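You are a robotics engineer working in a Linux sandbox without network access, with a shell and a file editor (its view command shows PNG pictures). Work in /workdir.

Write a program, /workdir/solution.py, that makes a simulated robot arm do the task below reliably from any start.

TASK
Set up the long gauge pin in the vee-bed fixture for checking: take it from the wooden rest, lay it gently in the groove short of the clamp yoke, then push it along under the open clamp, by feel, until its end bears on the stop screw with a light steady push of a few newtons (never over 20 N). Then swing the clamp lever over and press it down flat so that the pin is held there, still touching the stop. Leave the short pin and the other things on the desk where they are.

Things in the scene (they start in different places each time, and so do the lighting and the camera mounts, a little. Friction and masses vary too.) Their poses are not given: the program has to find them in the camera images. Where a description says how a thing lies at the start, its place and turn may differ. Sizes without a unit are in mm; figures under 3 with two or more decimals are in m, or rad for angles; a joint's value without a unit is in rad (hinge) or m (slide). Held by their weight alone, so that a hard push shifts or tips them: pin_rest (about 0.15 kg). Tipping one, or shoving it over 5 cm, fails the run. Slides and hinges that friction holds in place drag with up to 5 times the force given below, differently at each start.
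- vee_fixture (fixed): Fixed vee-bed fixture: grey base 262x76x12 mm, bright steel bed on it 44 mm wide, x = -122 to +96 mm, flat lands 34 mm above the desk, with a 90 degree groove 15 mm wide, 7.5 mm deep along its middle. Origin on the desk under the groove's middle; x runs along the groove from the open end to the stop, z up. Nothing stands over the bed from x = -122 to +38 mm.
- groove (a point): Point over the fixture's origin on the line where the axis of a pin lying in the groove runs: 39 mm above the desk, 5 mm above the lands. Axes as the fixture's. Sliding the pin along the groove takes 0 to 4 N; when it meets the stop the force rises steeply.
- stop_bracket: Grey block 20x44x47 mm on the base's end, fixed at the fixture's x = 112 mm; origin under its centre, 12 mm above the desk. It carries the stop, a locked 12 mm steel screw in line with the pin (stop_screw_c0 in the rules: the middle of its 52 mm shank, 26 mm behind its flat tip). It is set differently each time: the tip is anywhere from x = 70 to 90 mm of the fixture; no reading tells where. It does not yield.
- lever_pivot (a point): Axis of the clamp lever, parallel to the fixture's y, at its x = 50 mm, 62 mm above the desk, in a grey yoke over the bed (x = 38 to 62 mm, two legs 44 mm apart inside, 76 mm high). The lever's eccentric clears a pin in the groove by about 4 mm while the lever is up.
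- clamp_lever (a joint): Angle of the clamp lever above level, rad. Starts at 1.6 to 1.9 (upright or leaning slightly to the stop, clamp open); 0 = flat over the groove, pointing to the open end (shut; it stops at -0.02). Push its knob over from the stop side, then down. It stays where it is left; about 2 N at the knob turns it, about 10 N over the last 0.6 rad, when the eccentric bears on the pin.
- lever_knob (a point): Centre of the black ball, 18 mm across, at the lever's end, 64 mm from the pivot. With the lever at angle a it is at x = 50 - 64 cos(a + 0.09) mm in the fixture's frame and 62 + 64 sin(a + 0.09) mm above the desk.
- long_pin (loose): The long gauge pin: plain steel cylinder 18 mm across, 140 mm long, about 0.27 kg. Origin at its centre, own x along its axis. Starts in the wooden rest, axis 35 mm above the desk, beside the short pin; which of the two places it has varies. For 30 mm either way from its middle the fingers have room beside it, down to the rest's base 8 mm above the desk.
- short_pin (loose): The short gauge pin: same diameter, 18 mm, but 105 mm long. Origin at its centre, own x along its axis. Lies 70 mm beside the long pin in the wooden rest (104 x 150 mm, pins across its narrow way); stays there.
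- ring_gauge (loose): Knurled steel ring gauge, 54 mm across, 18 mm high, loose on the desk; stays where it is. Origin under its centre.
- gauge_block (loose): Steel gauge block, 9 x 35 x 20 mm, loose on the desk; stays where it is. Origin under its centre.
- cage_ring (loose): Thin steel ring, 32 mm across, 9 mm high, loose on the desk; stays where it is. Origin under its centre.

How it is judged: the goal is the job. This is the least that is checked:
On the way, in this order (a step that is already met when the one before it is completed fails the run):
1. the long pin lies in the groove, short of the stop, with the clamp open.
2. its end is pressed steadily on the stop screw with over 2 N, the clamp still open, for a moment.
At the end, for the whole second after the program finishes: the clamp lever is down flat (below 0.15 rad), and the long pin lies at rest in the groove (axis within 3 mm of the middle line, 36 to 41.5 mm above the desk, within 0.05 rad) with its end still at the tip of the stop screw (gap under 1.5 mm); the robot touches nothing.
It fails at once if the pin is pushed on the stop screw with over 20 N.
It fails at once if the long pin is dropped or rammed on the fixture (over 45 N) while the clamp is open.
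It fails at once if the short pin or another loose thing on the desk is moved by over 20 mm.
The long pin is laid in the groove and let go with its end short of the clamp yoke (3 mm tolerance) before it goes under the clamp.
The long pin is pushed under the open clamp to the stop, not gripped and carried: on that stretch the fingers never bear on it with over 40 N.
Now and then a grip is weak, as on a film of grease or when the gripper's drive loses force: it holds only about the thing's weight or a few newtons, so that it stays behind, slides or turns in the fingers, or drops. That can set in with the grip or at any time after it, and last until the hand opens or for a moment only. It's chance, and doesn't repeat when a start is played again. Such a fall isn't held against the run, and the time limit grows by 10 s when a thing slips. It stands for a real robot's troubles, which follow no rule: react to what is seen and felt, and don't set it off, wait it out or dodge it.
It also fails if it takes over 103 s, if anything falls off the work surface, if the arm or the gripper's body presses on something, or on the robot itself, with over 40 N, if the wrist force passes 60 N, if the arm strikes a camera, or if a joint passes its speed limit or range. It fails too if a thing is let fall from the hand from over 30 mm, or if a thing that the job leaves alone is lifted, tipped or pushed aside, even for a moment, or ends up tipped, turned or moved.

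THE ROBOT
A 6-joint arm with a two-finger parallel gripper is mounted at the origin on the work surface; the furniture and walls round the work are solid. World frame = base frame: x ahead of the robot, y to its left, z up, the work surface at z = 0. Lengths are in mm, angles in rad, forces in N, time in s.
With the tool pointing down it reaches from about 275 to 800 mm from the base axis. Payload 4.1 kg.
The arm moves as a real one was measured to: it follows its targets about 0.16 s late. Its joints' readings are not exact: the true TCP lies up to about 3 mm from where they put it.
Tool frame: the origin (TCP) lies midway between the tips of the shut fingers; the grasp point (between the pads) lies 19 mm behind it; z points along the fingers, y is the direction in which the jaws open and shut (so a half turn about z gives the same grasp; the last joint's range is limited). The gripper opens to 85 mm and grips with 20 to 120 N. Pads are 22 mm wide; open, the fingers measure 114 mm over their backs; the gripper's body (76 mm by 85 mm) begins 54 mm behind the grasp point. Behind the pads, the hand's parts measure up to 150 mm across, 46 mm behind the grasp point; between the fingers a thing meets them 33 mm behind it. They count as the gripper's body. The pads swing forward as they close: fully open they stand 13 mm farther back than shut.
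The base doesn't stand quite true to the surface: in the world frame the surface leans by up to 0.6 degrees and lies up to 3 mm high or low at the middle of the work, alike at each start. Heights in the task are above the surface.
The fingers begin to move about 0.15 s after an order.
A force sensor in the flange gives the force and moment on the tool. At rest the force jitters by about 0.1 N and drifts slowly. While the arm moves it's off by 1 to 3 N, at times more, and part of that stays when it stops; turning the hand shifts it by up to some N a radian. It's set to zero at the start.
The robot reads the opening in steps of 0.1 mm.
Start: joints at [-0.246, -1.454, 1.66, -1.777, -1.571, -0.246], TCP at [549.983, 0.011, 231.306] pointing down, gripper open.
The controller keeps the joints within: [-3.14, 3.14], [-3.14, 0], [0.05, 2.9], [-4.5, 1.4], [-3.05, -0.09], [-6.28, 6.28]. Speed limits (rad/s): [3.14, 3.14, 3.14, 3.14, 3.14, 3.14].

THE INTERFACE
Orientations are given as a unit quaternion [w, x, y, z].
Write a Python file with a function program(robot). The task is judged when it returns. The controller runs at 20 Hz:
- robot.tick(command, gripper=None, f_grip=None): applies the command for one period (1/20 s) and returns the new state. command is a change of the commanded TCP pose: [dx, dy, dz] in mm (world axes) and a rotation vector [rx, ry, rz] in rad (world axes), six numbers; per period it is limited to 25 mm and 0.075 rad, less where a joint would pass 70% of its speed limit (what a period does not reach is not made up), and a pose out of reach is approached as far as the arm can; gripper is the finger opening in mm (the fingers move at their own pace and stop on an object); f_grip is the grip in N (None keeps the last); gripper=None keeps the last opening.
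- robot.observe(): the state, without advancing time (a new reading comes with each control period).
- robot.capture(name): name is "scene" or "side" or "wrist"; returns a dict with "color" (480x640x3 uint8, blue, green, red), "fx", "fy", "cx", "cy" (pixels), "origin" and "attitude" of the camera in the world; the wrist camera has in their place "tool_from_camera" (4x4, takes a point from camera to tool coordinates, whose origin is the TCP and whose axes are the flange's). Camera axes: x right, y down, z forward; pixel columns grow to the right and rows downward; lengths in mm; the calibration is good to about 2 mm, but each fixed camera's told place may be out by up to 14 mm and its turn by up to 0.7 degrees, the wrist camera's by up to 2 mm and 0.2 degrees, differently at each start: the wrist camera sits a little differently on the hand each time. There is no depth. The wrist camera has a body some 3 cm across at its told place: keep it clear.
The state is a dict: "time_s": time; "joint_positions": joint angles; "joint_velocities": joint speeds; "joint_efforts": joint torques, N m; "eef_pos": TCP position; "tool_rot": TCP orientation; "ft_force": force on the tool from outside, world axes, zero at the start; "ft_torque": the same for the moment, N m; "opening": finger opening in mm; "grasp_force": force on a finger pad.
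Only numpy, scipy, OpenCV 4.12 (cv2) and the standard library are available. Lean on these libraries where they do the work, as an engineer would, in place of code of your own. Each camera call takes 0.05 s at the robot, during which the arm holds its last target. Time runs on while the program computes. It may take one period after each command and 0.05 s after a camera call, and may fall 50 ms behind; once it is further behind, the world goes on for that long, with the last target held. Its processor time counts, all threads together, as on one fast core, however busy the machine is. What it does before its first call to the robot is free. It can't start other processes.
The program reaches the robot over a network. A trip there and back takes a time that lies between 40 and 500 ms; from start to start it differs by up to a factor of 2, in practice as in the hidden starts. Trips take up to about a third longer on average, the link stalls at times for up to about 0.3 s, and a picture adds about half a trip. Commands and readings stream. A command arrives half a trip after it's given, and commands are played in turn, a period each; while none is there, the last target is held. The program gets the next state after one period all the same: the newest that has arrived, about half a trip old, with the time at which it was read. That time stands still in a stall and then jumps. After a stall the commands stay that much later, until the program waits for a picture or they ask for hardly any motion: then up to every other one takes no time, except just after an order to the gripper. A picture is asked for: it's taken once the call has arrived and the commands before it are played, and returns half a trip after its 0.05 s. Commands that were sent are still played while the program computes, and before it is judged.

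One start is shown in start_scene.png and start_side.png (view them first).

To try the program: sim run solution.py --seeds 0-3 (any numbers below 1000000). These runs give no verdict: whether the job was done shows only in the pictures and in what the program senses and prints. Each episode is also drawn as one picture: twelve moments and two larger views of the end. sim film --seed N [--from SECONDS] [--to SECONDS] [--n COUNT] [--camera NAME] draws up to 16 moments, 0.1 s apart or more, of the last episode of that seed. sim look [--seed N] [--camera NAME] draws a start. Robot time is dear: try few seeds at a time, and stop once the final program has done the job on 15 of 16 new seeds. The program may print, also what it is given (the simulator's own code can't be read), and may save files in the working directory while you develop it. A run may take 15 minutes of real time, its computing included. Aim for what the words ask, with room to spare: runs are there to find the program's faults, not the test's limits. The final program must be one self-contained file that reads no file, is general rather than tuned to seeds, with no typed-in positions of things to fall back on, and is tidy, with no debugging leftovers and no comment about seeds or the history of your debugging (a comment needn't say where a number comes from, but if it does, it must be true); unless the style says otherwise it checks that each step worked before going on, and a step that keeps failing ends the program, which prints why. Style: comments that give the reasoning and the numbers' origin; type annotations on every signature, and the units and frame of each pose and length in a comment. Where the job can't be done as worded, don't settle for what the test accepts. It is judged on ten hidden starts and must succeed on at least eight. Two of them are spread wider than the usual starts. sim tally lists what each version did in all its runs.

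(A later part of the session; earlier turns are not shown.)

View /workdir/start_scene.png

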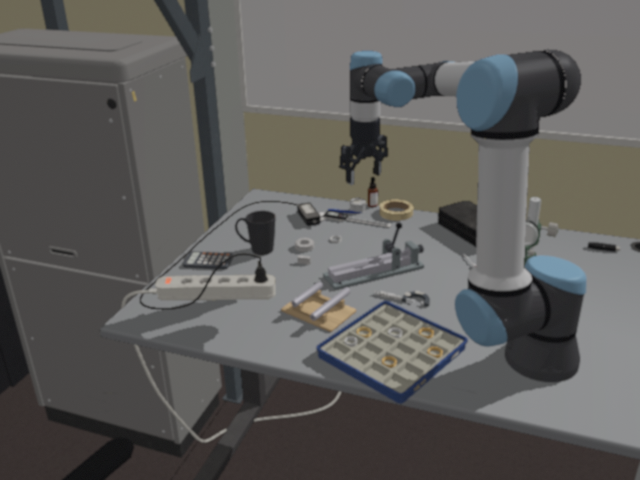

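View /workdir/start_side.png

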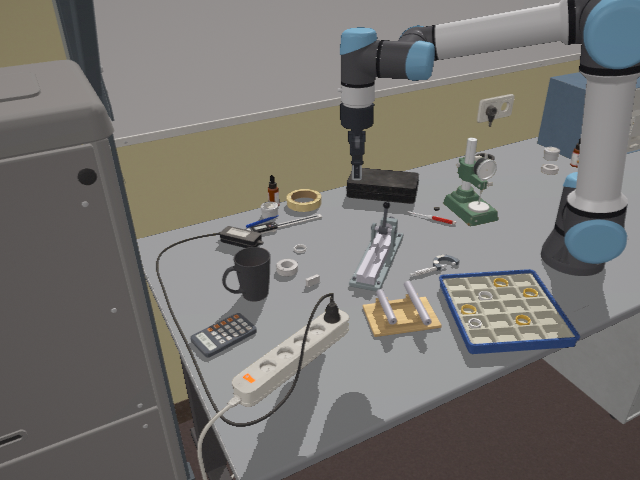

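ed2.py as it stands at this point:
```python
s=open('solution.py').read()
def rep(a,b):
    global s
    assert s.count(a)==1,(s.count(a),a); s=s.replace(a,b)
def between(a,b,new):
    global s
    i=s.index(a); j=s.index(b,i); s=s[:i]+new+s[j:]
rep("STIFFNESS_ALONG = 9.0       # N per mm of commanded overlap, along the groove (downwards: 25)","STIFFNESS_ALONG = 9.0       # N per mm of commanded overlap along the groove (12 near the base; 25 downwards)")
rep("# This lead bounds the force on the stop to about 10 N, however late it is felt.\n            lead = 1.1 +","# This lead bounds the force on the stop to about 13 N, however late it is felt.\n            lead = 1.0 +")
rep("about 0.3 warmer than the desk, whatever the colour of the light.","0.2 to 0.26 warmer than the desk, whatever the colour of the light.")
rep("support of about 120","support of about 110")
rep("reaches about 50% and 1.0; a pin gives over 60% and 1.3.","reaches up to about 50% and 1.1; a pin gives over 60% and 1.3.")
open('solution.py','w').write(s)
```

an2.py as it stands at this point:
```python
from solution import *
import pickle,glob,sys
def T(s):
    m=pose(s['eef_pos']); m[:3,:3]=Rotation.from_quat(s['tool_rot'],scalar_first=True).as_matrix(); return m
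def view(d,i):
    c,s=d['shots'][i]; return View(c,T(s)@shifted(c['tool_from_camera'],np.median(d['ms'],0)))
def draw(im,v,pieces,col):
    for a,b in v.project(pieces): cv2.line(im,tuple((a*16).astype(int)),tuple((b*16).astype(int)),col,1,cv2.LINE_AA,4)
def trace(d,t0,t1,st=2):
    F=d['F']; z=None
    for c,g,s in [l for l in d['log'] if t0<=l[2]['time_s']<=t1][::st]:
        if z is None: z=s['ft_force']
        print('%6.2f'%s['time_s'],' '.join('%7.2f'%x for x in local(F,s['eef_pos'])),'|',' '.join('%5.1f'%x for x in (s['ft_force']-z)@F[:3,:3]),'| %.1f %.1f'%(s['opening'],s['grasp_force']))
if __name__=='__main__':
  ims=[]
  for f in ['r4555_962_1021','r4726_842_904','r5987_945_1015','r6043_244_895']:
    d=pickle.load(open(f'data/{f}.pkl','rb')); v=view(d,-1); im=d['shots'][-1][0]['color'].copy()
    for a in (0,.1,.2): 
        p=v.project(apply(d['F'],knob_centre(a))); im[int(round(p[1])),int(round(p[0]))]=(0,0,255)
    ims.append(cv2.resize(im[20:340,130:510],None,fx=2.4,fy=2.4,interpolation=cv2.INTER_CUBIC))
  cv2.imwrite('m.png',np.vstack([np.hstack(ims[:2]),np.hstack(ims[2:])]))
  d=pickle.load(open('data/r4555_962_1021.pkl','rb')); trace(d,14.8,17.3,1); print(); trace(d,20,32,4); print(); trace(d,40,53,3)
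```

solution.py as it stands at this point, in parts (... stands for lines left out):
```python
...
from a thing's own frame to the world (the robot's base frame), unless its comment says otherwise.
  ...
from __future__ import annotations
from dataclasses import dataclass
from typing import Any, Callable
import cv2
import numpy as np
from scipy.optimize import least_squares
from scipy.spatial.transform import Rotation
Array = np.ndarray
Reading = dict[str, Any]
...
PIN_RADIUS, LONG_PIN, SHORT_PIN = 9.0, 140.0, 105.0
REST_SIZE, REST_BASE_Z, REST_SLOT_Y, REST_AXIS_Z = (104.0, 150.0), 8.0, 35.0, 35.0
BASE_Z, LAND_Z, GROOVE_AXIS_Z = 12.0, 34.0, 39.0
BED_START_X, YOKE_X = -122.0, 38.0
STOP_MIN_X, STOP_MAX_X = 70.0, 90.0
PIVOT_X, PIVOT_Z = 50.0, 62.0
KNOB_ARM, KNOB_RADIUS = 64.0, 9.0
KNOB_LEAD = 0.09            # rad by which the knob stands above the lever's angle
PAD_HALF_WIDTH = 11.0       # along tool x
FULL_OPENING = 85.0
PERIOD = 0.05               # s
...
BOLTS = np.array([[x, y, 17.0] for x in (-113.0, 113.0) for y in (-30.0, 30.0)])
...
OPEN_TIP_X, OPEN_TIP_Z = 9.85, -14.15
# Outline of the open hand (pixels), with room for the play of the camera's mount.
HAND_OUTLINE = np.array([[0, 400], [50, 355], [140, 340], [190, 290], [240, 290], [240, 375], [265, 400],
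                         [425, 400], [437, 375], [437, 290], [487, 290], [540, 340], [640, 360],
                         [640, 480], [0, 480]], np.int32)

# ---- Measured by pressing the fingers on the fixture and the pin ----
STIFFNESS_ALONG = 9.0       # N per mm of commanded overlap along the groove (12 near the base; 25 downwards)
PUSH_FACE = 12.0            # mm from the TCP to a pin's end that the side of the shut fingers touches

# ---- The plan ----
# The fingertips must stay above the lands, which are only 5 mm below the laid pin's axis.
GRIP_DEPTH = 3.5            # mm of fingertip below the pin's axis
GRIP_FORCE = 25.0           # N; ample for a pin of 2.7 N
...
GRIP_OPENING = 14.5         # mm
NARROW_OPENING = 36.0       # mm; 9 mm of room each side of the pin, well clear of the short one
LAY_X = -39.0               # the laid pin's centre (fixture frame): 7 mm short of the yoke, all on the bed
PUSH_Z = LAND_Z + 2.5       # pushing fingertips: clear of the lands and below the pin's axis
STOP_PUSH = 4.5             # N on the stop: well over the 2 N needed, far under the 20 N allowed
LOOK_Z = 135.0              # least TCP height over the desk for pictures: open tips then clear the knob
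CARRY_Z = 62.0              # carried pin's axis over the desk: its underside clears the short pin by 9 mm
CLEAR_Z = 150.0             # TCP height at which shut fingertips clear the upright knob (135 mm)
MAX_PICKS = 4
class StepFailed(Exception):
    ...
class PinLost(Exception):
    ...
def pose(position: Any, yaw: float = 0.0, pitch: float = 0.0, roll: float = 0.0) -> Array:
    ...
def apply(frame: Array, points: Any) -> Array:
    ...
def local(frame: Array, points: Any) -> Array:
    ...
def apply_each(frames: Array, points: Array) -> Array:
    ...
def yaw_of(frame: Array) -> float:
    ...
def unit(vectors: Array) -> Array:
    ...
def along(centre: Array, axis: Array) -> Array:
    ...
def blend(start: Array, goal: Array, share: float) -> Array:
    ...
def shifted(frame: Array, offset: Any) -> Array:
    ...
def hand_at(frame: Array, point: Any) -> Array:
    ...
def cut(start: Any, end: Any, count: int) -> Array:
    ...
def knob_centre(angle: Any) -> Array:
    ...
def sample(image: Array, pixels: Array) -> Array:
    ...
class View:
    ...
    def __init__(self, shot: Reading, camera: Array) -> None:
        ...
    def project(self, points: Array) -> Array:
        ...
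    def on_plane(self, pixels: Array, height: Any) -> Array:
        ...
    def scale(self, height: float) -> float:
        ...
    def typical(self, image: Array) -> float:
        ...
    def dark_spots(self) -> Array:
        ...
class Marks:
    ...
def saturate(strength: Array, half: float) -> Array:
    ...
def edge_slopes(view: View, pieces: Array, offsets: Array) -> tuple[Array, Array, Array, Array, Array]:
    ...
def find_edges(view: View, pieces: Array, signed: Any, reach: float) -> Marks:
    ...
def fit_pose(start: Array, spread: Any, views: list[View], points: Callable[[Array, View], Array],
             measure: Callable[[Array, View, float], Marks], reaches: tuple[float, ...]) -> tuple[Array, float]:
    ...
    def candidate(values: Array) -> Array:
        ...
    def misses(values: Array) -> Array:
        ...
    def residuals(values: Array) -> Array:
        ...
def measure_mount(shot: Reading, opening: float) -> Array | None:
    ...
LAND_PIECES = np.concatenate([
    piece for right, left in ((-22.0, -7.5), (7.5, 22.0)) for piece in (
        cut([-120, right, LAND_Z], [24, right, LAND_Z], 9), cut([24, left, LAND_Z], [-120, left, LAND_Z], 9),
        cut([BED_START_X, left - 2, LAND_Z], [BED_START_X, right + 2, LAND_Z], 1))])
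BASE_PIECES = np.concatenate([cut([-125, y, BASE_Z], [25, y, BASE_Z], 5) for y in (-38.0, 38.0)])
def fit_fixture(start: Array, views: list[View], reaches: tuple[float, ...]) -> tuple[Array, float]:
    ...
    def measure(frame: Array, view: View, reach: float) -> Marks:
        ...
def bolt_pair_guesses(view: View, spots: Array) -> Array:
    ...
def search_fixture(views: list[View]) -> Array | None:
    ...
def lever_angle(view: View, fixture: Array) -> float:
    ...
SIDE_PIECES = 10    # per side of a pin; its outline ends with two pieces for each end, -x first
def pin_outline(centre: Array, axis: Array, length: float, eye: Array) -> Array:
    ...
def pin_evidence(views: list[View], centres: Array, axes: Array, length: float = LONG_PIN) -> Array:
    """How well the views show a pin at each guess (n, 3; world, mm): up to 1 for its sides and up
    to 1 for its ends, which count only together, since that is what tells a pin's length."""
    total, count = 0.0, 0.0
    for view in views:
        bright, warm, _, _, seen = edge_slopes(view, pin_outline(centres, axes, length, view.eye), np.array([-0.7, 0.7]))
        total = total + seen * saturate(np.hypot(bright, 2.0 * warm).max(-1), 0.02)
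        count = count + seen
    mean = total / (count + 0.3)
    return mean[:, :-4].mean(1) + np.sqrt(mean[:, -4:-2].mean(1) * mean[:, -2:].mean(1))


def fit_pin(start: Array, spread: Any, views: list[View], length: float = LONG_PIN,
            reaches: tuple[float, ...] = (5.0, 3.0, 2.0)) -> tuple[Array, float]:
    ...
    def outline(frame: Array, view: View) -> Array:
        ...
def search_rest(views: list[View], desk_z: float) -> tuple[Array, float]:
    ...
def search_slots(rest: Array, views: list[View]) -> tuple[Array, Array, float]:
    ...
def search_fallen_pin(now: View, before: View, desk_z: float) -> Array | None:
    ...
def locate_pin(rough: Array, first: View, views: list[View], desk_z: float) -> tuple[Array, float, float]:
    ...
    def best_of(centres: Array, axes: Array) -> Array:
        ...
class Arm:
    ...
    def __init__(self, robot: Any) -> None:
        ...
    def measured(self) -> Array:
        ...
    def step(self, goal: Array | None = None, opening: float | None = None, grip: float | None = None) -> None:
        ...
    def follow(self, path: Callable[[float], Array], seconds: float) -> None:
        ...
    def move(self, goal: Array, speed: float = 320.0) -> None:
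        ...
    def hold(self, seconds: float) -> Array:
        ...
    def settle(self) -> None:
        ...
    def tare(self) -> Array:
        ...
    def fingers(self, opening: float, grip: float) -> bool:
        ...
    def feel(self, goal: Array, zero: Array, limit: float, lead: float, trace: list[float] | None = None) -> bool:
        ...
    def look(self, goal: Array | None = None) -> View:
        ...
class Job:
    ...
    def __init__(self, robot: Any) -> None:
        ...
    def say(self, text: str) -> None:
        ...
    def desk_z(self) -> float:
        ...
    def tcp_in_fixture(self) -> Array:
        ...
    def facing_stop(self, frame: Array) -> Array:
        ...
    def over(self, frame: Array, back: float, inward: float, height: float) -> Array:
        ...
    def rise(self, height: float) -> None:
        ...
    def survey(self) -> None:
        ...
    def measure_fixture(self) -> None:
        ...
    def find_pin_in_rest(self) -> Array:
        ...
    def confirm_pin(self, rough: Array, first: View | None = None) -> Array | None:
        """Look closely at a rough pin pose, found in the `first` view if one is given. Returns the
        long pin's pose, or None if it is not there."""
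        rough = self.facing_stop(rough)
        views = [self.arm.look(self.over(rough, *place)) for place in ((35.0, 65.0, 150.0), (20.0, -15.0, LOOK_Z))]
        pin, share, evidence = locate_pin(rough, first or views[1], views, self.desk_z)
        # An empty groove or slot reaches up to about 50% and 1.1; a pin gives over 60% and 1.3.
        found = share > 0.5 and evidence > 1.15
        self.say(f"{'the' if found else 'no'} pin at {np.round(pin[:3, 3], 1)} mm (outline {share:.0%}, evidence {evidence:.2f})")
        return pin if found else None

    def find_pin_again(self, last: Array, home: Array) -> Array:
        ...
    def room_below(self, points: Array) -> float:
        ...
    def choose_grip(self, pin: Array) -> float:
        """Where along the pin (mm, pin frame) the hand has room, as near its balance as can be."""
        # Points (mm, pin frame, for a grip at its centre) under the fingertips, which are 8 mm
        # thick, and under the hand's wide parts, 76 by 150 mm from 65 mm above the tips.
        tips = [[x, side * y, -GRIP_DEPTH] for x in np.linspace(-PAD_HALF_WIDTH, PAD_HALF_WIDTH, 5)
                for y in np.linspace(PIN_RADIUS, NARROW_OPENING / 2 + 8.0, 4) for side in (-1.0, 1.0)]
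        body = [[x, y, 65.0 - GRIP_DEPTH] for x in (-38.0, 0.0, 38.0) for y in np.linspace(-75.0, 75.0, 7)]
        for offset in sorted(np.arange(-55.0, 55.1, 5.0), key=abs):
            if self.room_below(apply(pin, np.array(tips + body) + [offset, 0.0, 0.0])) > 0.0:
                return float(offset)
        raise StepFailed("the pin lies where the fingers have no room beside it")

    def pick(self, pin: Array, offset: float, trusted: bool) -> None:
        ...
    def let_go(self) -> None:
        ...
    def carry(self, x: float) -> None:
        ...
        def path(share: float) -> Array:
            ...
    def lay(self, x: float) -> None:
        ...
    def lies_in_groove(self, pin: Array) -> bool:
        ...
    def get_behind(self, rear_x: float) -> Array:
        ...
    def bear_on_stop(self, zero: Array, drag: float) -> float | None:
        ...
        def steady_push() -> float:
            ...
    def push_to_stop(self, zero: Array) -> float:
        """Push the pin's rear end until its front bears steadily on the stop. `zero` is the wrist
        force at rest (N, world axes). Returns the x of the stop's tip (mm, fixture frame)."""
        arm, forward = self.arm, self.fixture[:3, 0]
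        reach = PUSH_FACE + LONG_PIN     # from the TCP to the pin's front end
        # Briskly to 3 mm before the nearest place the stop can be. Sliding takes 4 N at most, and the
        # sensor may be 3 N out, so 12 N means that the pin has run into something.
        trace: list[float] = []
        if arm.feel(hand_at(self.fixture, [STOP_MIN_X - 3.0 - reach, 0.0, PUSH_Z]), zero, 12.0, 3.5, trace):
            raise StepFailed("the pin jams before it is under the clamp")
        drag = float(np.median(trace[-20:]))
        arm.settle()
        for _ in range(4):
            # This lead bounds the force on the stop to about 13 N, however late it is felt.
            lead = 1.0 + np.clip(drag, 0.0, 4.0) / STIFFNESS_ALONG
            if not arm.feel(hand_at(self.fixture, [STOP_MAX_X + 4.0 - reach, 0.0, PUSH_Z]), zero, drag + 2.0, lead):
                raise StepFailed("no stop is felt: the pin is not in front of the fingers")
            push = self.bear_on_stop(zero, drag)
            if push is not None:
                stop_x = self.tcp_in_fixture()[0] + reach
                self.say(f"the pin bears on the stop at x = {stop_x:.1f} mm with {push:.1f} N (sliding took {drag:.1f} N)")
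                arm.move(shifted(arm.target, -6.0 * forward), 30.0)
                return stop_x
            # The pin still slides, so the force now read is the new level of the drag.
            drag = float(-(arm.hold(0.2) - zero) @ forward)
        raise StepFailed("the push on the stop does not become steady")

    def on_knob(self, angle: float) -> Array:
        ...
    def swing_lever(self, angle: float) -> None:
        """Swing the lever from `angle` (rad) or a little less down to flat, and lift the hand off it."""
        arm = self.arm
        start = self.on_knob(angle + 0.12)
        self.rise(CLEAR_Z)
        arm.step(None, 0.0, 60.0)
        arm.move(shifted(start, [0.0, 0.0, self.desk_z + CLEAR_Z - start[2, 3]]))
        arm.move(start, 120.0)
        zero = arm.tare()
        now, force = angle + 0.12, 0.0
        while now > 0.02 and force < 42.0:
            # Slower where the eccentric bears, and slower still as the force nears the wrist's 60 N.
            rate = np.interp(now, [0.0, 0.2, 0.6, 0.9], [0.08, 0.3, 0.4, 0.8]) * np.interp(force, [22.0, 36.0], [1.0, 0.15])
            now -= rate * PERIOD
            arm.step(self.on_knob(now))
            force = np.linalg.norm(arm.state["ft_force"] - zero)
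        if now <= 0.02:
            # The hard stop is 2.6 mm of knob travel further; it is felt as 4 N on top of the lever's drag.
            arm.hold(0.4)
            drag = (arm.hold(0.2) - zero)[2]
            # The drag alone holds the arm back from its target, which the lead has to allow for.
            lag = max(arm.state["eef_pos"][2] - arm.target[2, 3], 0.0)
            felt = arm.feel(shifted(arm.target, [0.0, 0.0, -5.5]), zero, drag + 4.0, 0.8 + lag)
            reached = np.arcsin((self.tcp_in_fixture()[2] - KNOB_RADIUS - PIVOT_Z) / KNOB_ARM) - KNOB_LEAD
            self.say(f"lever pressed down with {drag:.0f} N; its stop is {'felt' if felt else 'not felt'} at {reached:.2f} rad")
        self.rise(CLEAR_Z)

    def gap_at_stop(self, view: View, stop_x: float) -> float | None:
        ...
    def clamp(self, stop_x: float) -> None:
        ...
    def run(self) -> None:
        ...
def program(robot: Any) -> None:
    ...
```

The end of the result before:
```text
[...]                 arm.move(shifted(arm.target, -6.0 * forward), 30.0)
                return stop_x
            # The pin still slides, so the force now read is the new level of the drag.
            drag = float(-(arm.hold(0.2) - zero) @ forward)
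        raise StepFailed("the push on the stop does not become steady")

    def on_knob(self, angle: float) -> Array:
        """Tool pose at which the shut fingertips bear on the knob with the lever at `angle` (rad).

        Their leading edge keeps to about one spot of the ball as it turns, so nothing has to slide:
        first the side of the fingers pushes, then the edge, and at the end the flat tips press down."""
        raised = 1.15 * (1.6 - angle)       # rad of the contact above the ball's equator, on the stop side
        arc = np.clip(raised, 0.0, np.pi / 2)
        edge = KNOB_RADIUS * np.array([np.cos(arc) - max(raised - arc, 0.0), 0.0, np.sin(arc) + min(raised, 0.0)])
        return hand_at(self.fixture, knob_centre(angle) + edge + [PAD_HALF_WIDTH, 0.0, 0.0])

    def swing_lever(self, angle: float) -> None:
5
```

```bash
cd /workdir; cat ed.py - > ed2.py <<'E'
rep("(12 near the base; 25 downwards)","(12 nearer the robot; 25 downwards)")
rep("drag = float(np.median(trace[-20:]))","drag = max(float(np.median(trace[-20:])), 0.0)")
rep("under the fingertips, which are 8 mm\n        # thick, and","under the fingertips, taken as 8 mm\n        # thick, and")
rep('''        bright, warm, _, _, seen = edge_slopes(view, pin_outline(centres, axes, length, view.eye), np.array([-0.7, 0.7]))
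''','''        outline = pin_outline(centres, axes, length, view.eye)
        bright, warm, _, _, seen = edge_slopes(view, outline, np.array([-0.7, 0.7]))
''')
rep('''mm (outline {share:.0%}, evidence {evidence:.2f})")''','''mm "
                 f"(outline {share:.0%}, evidence {evidence:.2f})")''')
rep('''with {push:.1f} N (sliding took''','''with {push:.1f} N "
                         f"(sliding took''')
rep('''            rate = np.interp(now, [0.0, 0.2, 0.6, 0.9], [0.08, 0.3, 0.4, 0.8]) * np.interp(force, [22.0, 36.0], [1.0, 0.15])
            now -= rate * PERIOD''','''            rate = np.interp(now, [0.0, 0.2, 0.6, 0.9], [0.08, 0.3, 0.4, 0.8])     # rad/s
            now -= rate * np.interp(force, [22.0, 36.0], [1.0, 0.15]) * PERIOD''')
rep('''N; its stop is {'felt' if''','''N; "
                     f"its stop is {'felt' if''')
open('solution.py','w').write(s)
E
python3 ed2.py; awk 'length>120' solution.py; python3 - <<'E'
from an2 import *
d=pickle.load(open('data/r4403_1129_1371.pkl','rb')); c,s=d['shots'][0]
v=View(dict(c,color=np.full((480,640,3),128,'u1')),T(s)@c['tool_from_camera']); print(search_fixture([v]),search_rest([v],0)[1])
v=view(d,5); print(search_fixture([view(d,7)]) is None)
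E
sim run solution.py --seeds 100-107
```

```text
None inf
True
seed 100: ran (52.18 s, 0.64 s of it while the program computed)
  peaks (forces smoothed over 0.04 s; joint_speed as a share of its limit): {'wrist_N': 12.73, 'joint_speed': 0.42}
  printed:
      7.4 s  fixture at [564.1 -12.7   4.7] mm, heading -1.319 rad (support 105)
     12.1 s  long pin at [472.2 204.9  39.7] mm (outline 81%, lead 0.93)
     15.8 s  lifted: opening 16.7 mm, grip 26 N
     23.6 s  let go of the pin; it touched -0.4 mm from the planned height
     39.1 s  the pin bears on the stop at x = 76.4 mm with 4.8 N (sliding took 1.0 N)
     48.7 s  lever pressed down with 5 N; its stop is felt at -0.03 rad
     50.8 s  the lever is seen at 0.01 rad; the pin's end is within 0.3 mm of where it was felt
     50.8 s  done
seed 101: ran (56.04 s, 0.56 s of it while the program computed)
  peaks (forces smoothed over 0.04 s; joint_speed as a share of its limit): {'wrist_N': 14.41, 'joint_speed': 0.37}
  printed:
      7.6 s  fixture at [495.4 -86.4   4.6] mm, heading -1.514 rad (support 111)
     12.9 s  long pin at [445.8 260.4  39.1] mm (outline 87%, lead 0.85)
     16.6 s  lifted: opening 16.7 mm, grip 27 N
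     25.5 s  let go of the pin; it touched -1.3 mm from the planned height
     42.8 s  the pin bears on the stop at x = 82.4 mm with 4.9 N (sliding took 1.2 N)
     52.6 s  lever pressed down with 5 N; its stop is felt at -0.04 rad
     54.7 s  the lever is seen at 0.01 rad; the pin's end is within 0.5 mm of where it was felt
     54.7 s  done
seed 102: ran (54.07 s, 0.57 s of it while the program computed)
  peaks (forces smoothed over 0.04 s; joint_speed as a share of its limit): {'wrist_N': 13.72, 'joint_speed': 0.37}
  printed:
      8.0 s  fixture at [ 574.5 -112.2    5. ] mm, heading -1.706 rad (support 112)
     13.6 s  long pin at [584.4 126.5  39.5] mm (outline 84%, lead 0.82)
     17.2 s  lifted: opening 16.7 mm, grip 27 N
     25.5 s  let go of the pin; it touched -0.5 mm from the planned height
     40.6 s  the pin bears on the stop at x = 73.3 mm with 4.5 N (sliding took 0.6 N)
     50.5 s  lever pressed down with 6 N; its stop is felt at -0.03 rad
     52.7 s  the lever is seen at -0.01 rad; the pin's end is within 0.3 mm of where it was felt
     52.7 s  done
seed 103: ran (62.43 s, 0.62 s of it while the program computed)
  peaks (forces smoothed over 0.04 s; joint_speed as a share of its limit): {'wrist_N': 13.02, 'joint_speed': 0.38}
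  printed:
      9.0 s  fixture at [485.2 -68.8   4.6] mm, heading -1.841 rad (support 115)
     14.3 s  long pin at [448.8 203.1  38.3] mm (outline 81%, lead 1.13)
     18.1 s  lifted: opening 16.7 mm, grip 27 N
     27.6 s  let go of the pin; it touched -1.3 mm from the planned height
     48.9 s  the pin bears on the stop at x = 88.4 mm with 5.3 N (sliding took 0.9 N)
     58.8 s  lever pressed down with 4 N; its stop is felt at -0.03 rad
     61.0 s  the lever is seen at 0.02 rad; the pin's end is within 0.1 mm of where it was felt
     61.0 s  done
seed 104: ran (59.83 s, 1.39 s of it while the program computed)
  peaks (forces smoothed over 0.04 s; joint_speed as a share of its limit): {'wrist_N': 12.71, 'joint_speed': 0.37}
  printed:
      7.9 s  fixture at [509.  -93.4   4.8] mm, heading -1.589 rad (support 94)
     13.0 s  long pin at [595.8 134.9  39.8] mm (outline 83%, lead 1.11)
     16.6 s  lifted: opening 14.6 mm, grip 5 N
     16.7 s  looking for the pin again: the grip does not hold
     20.7 s  the pin at [595.8 134.9  39.3] mm (outline 83%, evidence 1.39)
     24.7 s  lifted: opening 16.7 mm, grip 27 N
     33.2 s  let go of the pin; it touched -1.0 mm from the planned height
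     46.6 s  the pin bears on the stop at x = 69.7 mm with 5.0 N (sliding took 0.8 N)
     56.3 s  lever pressed down with 3 N; its stop is felt at -0.04 rad
     58.5 s  the lever is seen at -0.01 rad; the pin's end is within 0.2 mm of where it was felt
     58.5 s  done
seed 105: ran (60.71 s, 0.97 s of it while the program computed)
  peaks (forces smoothed over 0.04 s; joint_speed as a share of its limit): {'wrist_N': 10.97, 'joint_speed': 0.37}
  printed:
      8.5 s  fixture at [ 549.1 -132.2    4.6] mm, heading -1.569 rad (support 110)
     14.4 s  long pin at [559.6 134.8  39.6] mm (outline 81%, lead 0.91)
     18.2 s  lifted: opening 16.7 mm, grip 26 N
     27.3 s  let go of the pin; it touched -0.6 mm from the planned height
     46.8 s  the pin bears on the stop at x = 83.3 mm with 4.8 N (sliding took 1.0 N)
     57.0 s  lever pressed down with 3 N; its stop is felt at -0.04 rad
     59.3 s  the lever is seen at -0.02 rad; the pin's end is within 0.6 mm of where it was felt
     59.3 s  done
seed 106: ran (58.21 s, 0.5 s of it while the program computed)
  peaks (forces smoothed over 0.04 s; joint_speed as a share of its limit): {'wrist_N': 9.27, 'joint_speed': 0.39}
  printed:
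      8.0 s  fixture at [568.9 -83.    4.8] mm, heading -1.600 rad (support 98)
     13.6 s  long pin at [432.6 310.8  39.8] mm (outline 84%, lead 1.17)
     17.2 s  lifted: opening 16.7 mm, grip 26 N
     26.6 s  let go of the pin; it touched -1.0 mm from the planned height
     45.1 s  the pin bears on the stop at x = 83.9 mm with 4.5 N (sliding took 1.4 N)
     54.7 s  lever pressed down with 2 N; its stop is felt at -0.03 rad
     56.9 s  the lever is seen at 0.00 rad; the pin's end is within 0.0 mm of where it was felt
     56.9 s  done
seed 107: ran (68.22 s, 1.16 s of it while the program computed)
  peaks (forces smoothed over 0.04 s; joint_speed as a share of its limit): {'wrist_N': 15.87, 'joint_speed': 0.36}
  printed:
      8.3 s  fixture at [ 527.7 -106.3    4.5] mm, heading -1.422 rad (support 114)
     13.4 s  long pin at [498.5 130.6  38.4] mm (outline 86%, lead 1.39)
     17.2 s  lifted: opening 16.0 mm, grip 7 N
     17.2 s  looking for the pin again: the grip does not hold
     21.5 s  the pin at [498.6 130.6  39. ] mm (outline 76%, evidence 1.58)
     25.6 s  lifted: opening 16.7 mm, grip 27 N
     34.1 s  let go of the pin; it touched -0.8 mm from the planned height
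     54.9 s  the pin bears on the stop at x = 87.9 mm with 3.7 N (sliding took 0.5 N)
     64.6 s  lever pressed down with 7 N; its stop is felt at -0.03 rad
     66.8 s  the lever is seen at 0.00 rad; the pin's end is within 0.7 mm of where it was felt
     66.8 s  done
seed 100 drawn, picture: /workdir/pics/film_29_100.png
seed 101 drawn, picture: /workdir/pics/film_29_101.png
seed 102 drawn, picture: /workdir/pics/film_29_102.png
seed 103 drawn, picture: /workdir/pics/film_29_103.png
seed 104 drawn, picture: /workdir/pics/film_29_104.png
seed 105 drawn, picture: /workdir/pics/film_29_105.png
seed 106 drawn, picture: /workdir/pics/film_29_106.png
seed 107 drawn, picture: /workdir/pics/film_29_107.png
8 run
```

```bash
cd /workdir; sim run solution.py --seeds 108-115; python3 -c "
import cv2,glob,numpy as np
for k,rng in enumerate((range(100,108),range(108,116))):
    ims=[]
    for s in rng:
        im=cv2.imread(glob.glob(f'pics/film_*_{s}.png')[0]); w=im[675:1040,90:510]; sd=cv2.resize(im[815:1035,790:1070],(465,365),interpolation=cv2.INTER_CUBIC)
        t=np.hstack([w,sd]); cv2.putText(t,str(s),(5,40),0,.8,(0,255,255),2); ims.append(t)
    cv2.imwrite(f'm{k}.png',np.vstack([np.hstack(ims[i:i+2]) for i in range(0,8,2)]))
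"
```

View /workdir/m0.png

View /workdir/m1.png

```text
seed 108: ran (55.79 s, 0.52 s of it while the program computed)
  peaks (forces smoothed over 0.04 s; joint_speed as a share of its limit): {'wrist_N': 14.64, 'joint_speed': 0.37}
  printed:
      7.6 s  fixture at [ 565.1 -125.2    5. ] mm, heading -1.675 rad (support 113)
     13.0 s  long pin at [519.9 204.2  39.8] mm (outline 82%, lead 1.00)
     16.6 s  lifted: opening 16.7 mm, grip 26 N
     25.1 s  let go of the pin; it touched -0.7 mm from the planned height
     42.5 s  the pin bears on the stop at x = 82.8 mm with 4.6 N (sliding took 0.9 N)
     52.3 s  lever pressed down with 7 N; its stop is felt at -0.04 rad
     54.5 s  the lever is seen at 0.00 rad; the pin's end is within 0.1 mm of where it was felt
     54.5 s  done
seed 109: ran (54.66 s, 0.77 s of it while the program computed)
  peaks (forces smoothed over 0.04 s; joint_speed as a share of its limit): {'wrist_N': 10.38, 'joint_speed': 0.34}
  printed:
      7.7 s  fixture at [ 460.4 -134.3    4.6] mm, heading -1.687 rad (support 114)
     13.1 s  long pin at [468.4 194.9  38.4] mm (outline 86%, lead 0.82)
     16.8 s  lifted: opening 16.7 mm, grip 27 N
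     25.8 s  let go of the pin; it touched -1.5 mm from the planned height
     41.7 s  the pin bears on the stop at x = 75.7 mm with 5.0 N (sliding took 1.3 N)
     51.2 s  lever pressed down with 3 N; its stop is felt at -0.03 rad
     53.3 s  the lever is seen at 0.00 rad; the pin's end is within 0.2 mm of where it was felt
     53.3 s  done
seed 110: ran (57.96 s, 0.69 s of it while the program computed)
  peaks (forces smoothed over 0.04 s; joint_speed as a share of its limit): {'wrist_N': 11.69, 'joint_speed': 0.38}
  printed:
      8.2 s  fixture at [559.6 -73.5   4.7] mm, heading -1.575 rad (support 110)
     13.2 s  long pin at [473.9 173.   40. ] mm (outline 87%, lead 0.90)
     17.0 s  lifted: opening 16.7 mm, grip 26 N
     25.4 s  let go of the pin; it touched -0.1 mm from the planned height
     44.2 s  the pin bears on the stop at x = 81.5 mm with 4.6 N (sliding took 0.9 N)
     54.0 s  lever pressed down with 5 N; its stop is felt at -0.03 rad
     56.3 s  the lever is seen at -0.04 rad; the pin's end is within 0.1 mm of where it was felt
     56.3 s  done
seed 111: ran (61.03 s, 0.56 s of it while the program computed)
  peaks (forces smoothed over 0.04 s; joint_speed as a share of its limit): {'wrist_N': 10.73, 'joint_speed': 0.36}
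  printed:
      8.6 s  fixture at [ 501.5 -126.7    4.9] mm, heading -1.879 rad (support 88)
     14.8 s  long pin at [518.2 230.4  40.8] mm (outline 82%, lead 1.02)
     18.6 s  lifted: opening 16.7 mm, grip 27 N
     27.6 s  let go of the pin; it touched +0.1 mm from the planned height
     46.7 s  the pin bears on the stop at x = 81.8 mm with 5.0 N (sliding took 0.7 N)
     57.3 s  lever pressed down with 3 N; its stop is felt at -0.04 rad
     59.6 s  the lever is seen at 0.00 rad; the pin's end is within 0.4 mm of where it was felt
     59.6 s  done
seed 112: ran (60.04 s, 0.75 s of it while the program computed)
  peaks (forces smoothed over 0.04 s; joint_speed as a share of its limit): {'wrist_N': 11.95, 'joint_speed': 0.37}
  printed:
      8.8 s  fixture at [ 551.4 -120.4    4.7] mm, heading -1.888 rad (support 115)
     14.9 s  long pin at [512.4 185.4  39.9] mm (outline 84%, lead 1.08)
     18.8 s  lifted: opening 16.7 mm, grip 27 N
     28.0 s  let go of the pin; it touched -0.4 mm from the planned height
     46.3 s  the pin bears on the stop at x = 79.9 mm with 4.6 N (sliding took 0.7 N)
     56.4 s  lever pressed down with 5 N; its stop is felt at -0.03 rad
     58.7 s  the lever is seen at 0.00 rad; the pin's end is within 0.9 mm of where it was felt
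     58.7 s  done
seed 113: ran (59.04 s, 0.96 s of it while the program computed)
  peaks (forces smoothed over 0.04 s; joint_speed as a share of its limit): {'wrist_N': 10.0, 'joint_speed': 0.34}
  printed:
      9.8 s  fixture at [611.5  -5.1   5.1] mm, heading -1.505 rad (support 110)
     15.6 s  long pin at [493.  395.   39.5] mm (outline 74%, lead 0.53)
     19.3 s  lifted: opening 16.7 mm, grip 27 N
     29.0 s  let go of the pin; it touched -1.4 mm from the planned height
     45.8 s  the pin bears on the stop at x = 79.1 mm with 4.4 N (sliding took 1.1 N)
     55.5 s  lever pressed down with 3 N; its stop is felt at -0.04 rad
     57.7 s  the lever is seen at -0.03 rad; the pin's end is within 0.1 mm of where it was felt
     57.7 s  done
seed 114: ran (54.58 s, 0.56 s of it while the program computed)
  peaks (forces smoothed over 0.04 s; joint_speed as a share of its limit): {'wrist_N': 9.69, 'joint_speed': 0.44}
  printed:
      7.4 s  fixture at [ 524.  -146.5    4.5] mm, heading -1.443 rad (support 115)
     12.7 s  long pin at [645.7  97.9  39.3] mm (outline 81%, lead 1.19)
     16.3 s  lifted: opening 16.7 mm, grip 27 N
     24.7 s  let go of the pin; it touched -0.7 mm from the planned height
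     41.6 s  the pin bears on the stop at x = 79.7 mm with 5.2 N (sliding took 0.8 N)
     51.1 s  lever pressed down with 3 N; its stop is felt at -0.03 rad
     53.2 s  the lever is seen at -0.02 rad; the pin's end is within 0.0 mm of where it was felt
     53.2 s  done
seed 115: ran (62.49 s, 1.06 s of it while the program computed)
  peaks (forces smoothed over 0.04 s; joint_speed as a share of its limit): {'wrist_N': 15.38, 'joint_speed': 0.46}
  printed:
      8.1 s  fixture at [ 469.3 -106.6    4.5] mm, heading -1.368 rad (support 114)
     13.5 s  long pin at [493.8 187.5  38. ] mm (outline 73%, lead 1.21)
     17.3 s  lifted: opening 16.7 mm, grip 26 N
     17.7 s  looking for the pin again: it slipped out of the fingers
     21.8 s  the pin at [493.8 187.4  38.1] mm (outline 65%, evidence 1.46)
     25.9 s  lifted: opening 16.7 mm, grip 26 N
     35.2 s  let go of the pin; it touched -1.2 mm from the planned height
     48.5 s  the pin bears on the stop at x = 69.4 mm with 4.0 N (sliding took 0.9 N)
     58.7 s  lever pressed down with 6 N; its stop is felt at -0.04 rad
     61.1 s  the lever is seen at -0.01 rad; the pin's end is within 0.5 mm of where it was felt
     61.1 s  done
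seed 108 drawn, picture: /workdir/pics/film_37_108.png
seed 109 drawn, picture: /workdir/pics/film_37_109.png
seed 110 drawn, picture: /workdir/pics/film_37_110.png
seed 111 drawn, picture: /workdir/pics/film_37_111.png
seed 112 drawn, picture: /workdir/pics/film_37_112.png
seed 113 drawn, picture: /workdir/pics/film_37_113.png
seed 114 drawn, picture: /workdir/pics/film_37_114.png
seed 115 drawn, picture: /workdir/pics/film_37_115.png
8 run
```

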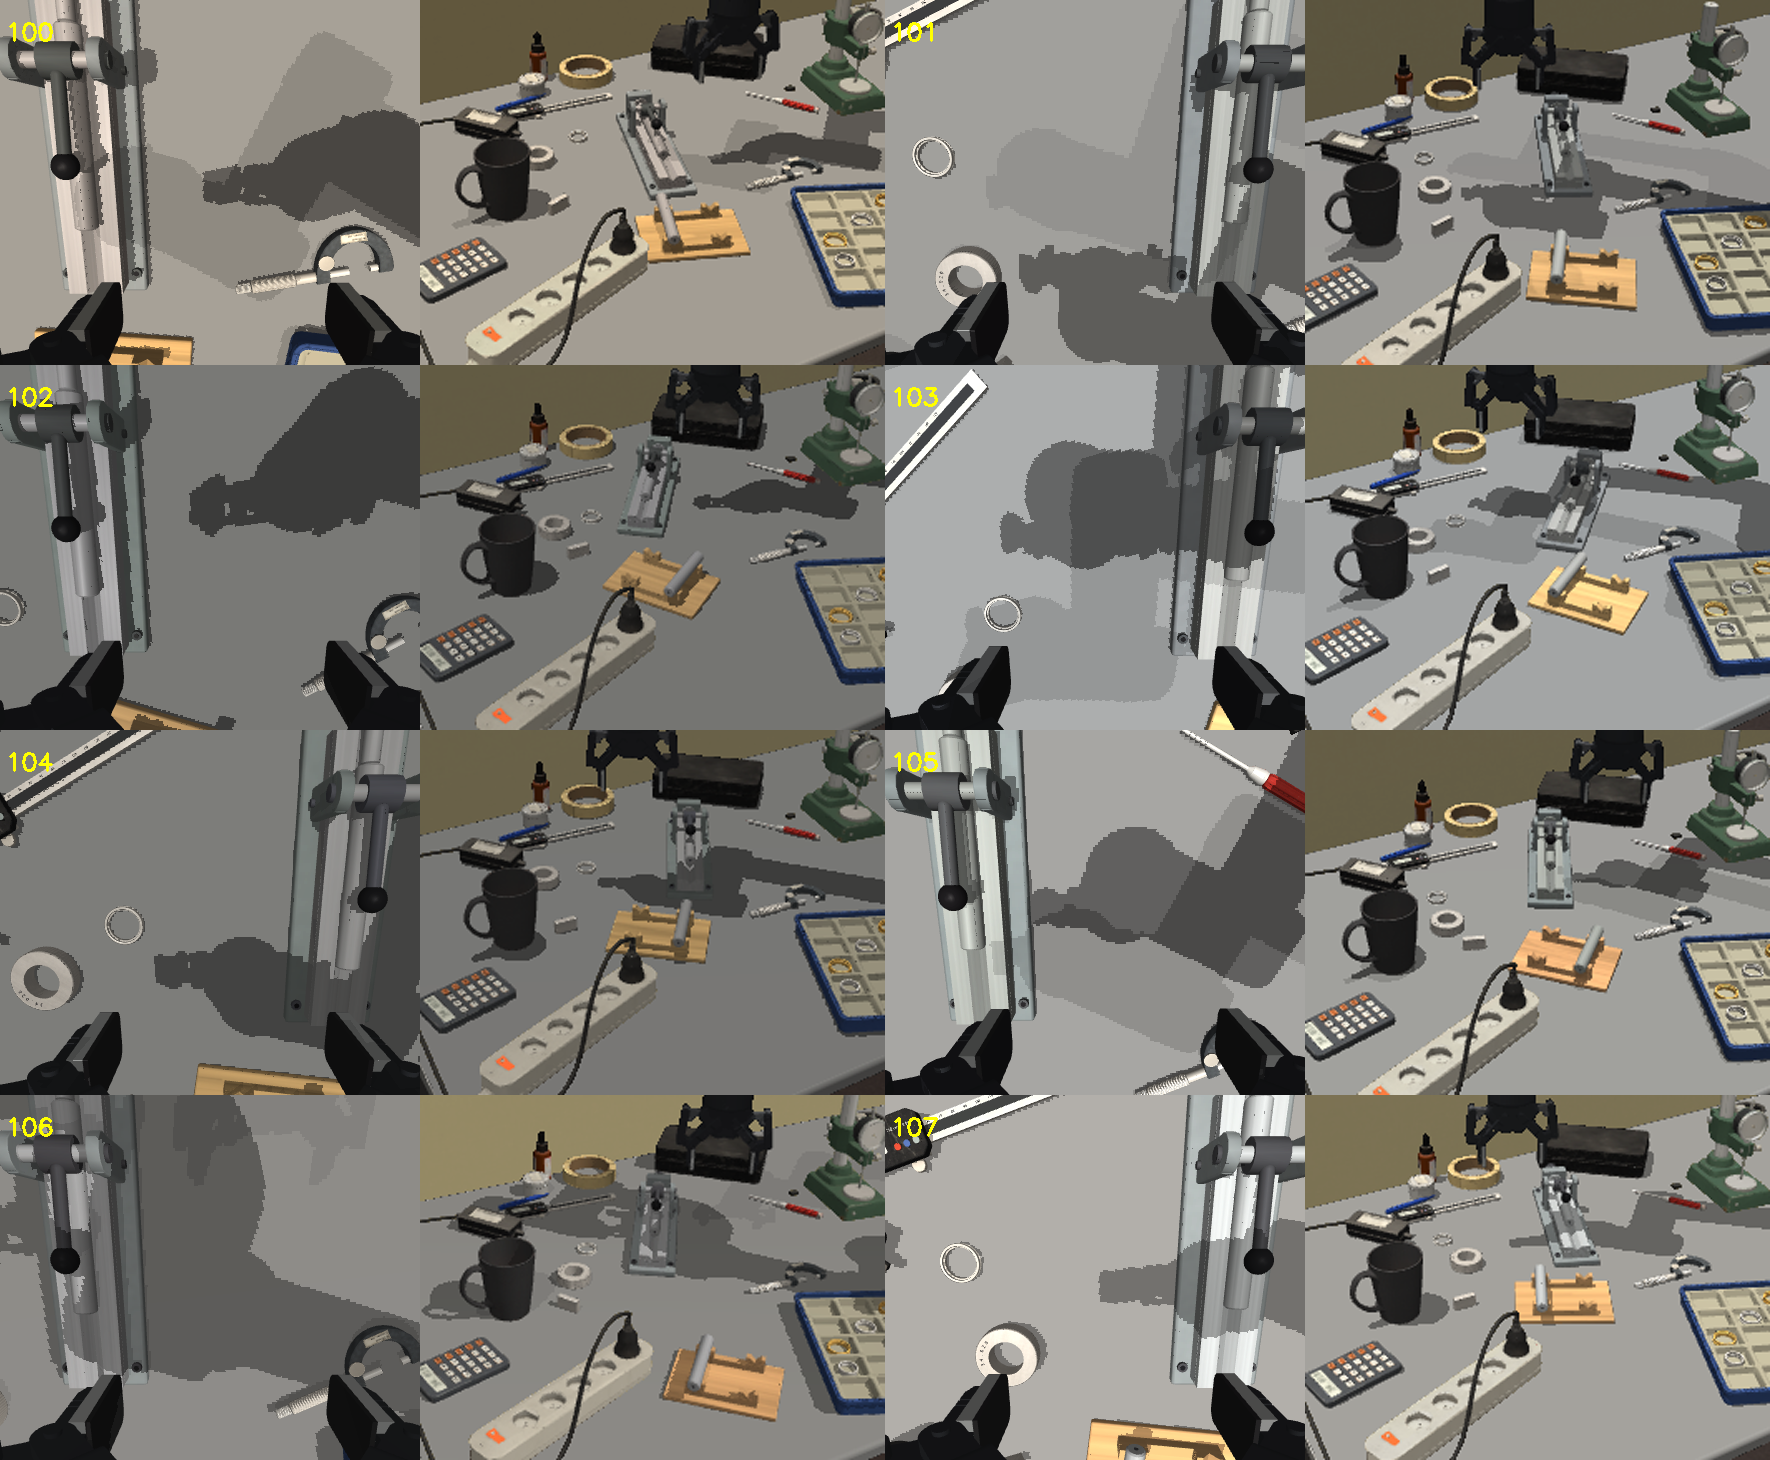

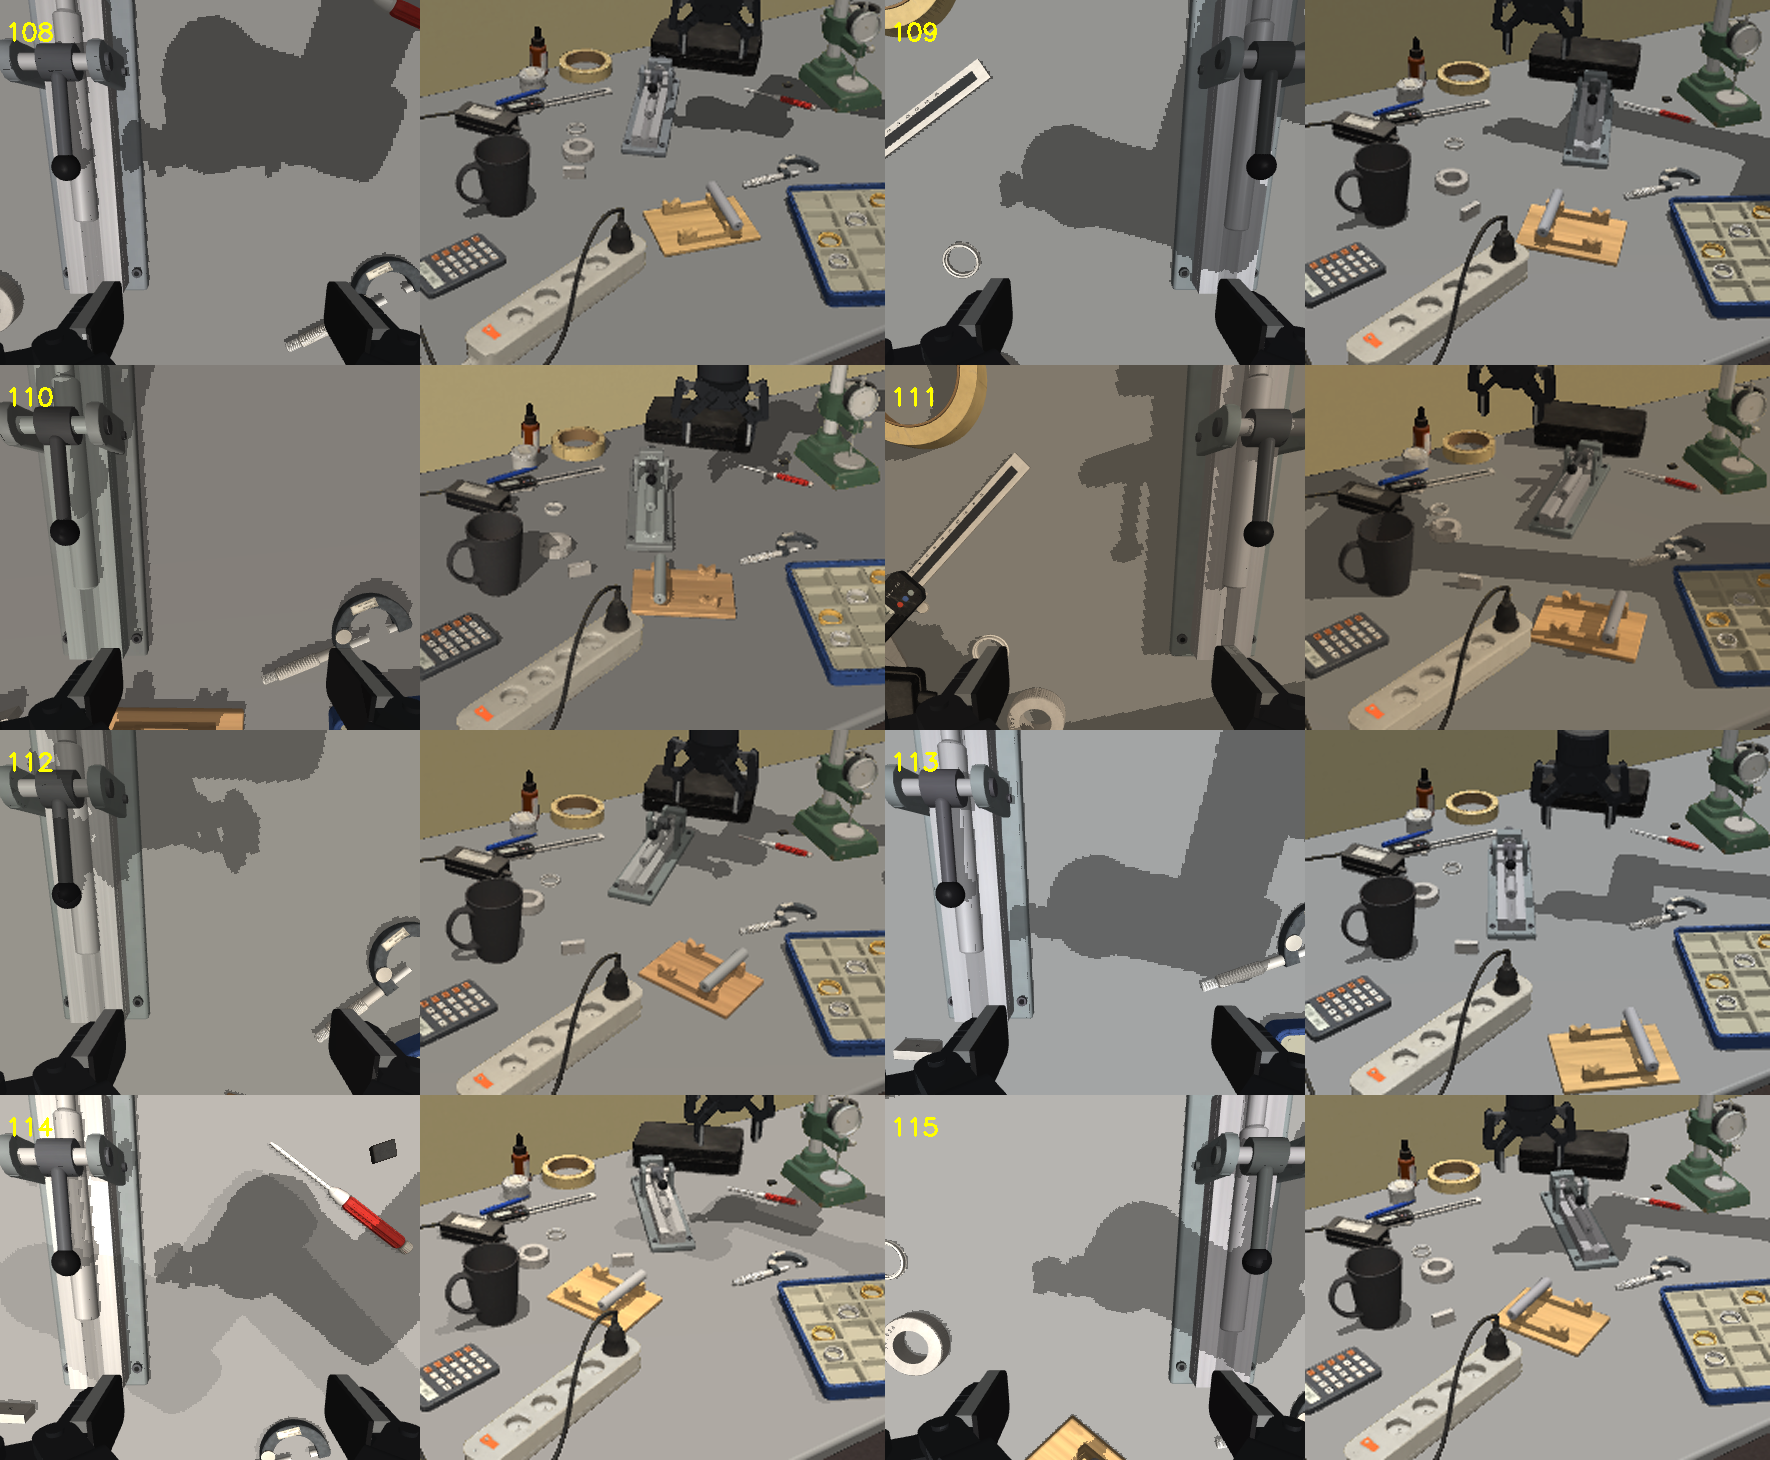

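```bash
cd /workdir; python3 - <<'E'
import ast,re
s=open('solution.py').read(); t=ast.parse(s)
print([f.name for f in ast.walk(t) if isinstance(f,ast.FunctionDef) and (f.returns is None or any(a.annotation is None and a.arg!='self' for a in f.args.args))])
print([n for n in set(re.findall(r'\b[A-Z][A-Z_]{3,}\b',s)) if len(re.findall(r'\b'+n+r'\b',s))<2], re.findall(r'seed|pickle|open\(',s), s.count('\n'))
E
mkdir -p dev_files; mv an*.py ba.py rect.py t[0-9].py ed*.py exp*.py vis.py probe.py dev.py devtail.py drop.py m*.png data looks dev_files/; sim tally; ls
```

```text
[]
['CHAIN_APPROX_SIMPLE', 'MORPH_OPEN', 'INTER_LINEAR', 'MORPH_CLOSE', 'RETR_EXTERNAL', 'MORPH_ELLIPSE', 'REST'] [] 1097
version 1, probe.py: 2 runs, on seeds 0-1; peak wrist force 1 N, highest fall 0 mm, largest shift of a thing to be left alone 0 mm
version 2, exp.py: 2 runs, on seeds 0-1; peak wrist force 13 N, highest fall 0 mm, largest shift of a thing to be left alone 0 mm
version 3, dev.py: 4 runs, on seeds 2-5; peak wrist force 8 N, highest fall 0 mm, largest shift of a thing to be left alone 0 mm
version 4, dev.py: 4 runs, on seeds 6-9; peak wrist force 16 N, highest fall 26 mm, largest shift of a thing to be left alone 7 mm
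version 5, dev.py: 4 runs, on seeds 9-12; peak wrist force 14 N, highest fall 11 mm, largest shift of a thing to be left alone 0 mm
version 6, dev.py: 4 runs, on seeds 21-24; peak wrist force 15 N, highest fall 19 mm, largest shift of a thing to be left alone 5 mm
version 7, dev.py: 1 runs, on seeds 22; peak wrist force 14 N, highest fall 11 mm, largest shift of a thing to be left alone 1 mm
version 8, solution.py as it stands: 16 runs, on seeds 100-115; peak wrist force 16 N, highest fall 0 mm, largest shift of a thing to be left alone 1 mm
dev_files
pics
solution.py
start_scene.png
start_side.png
```

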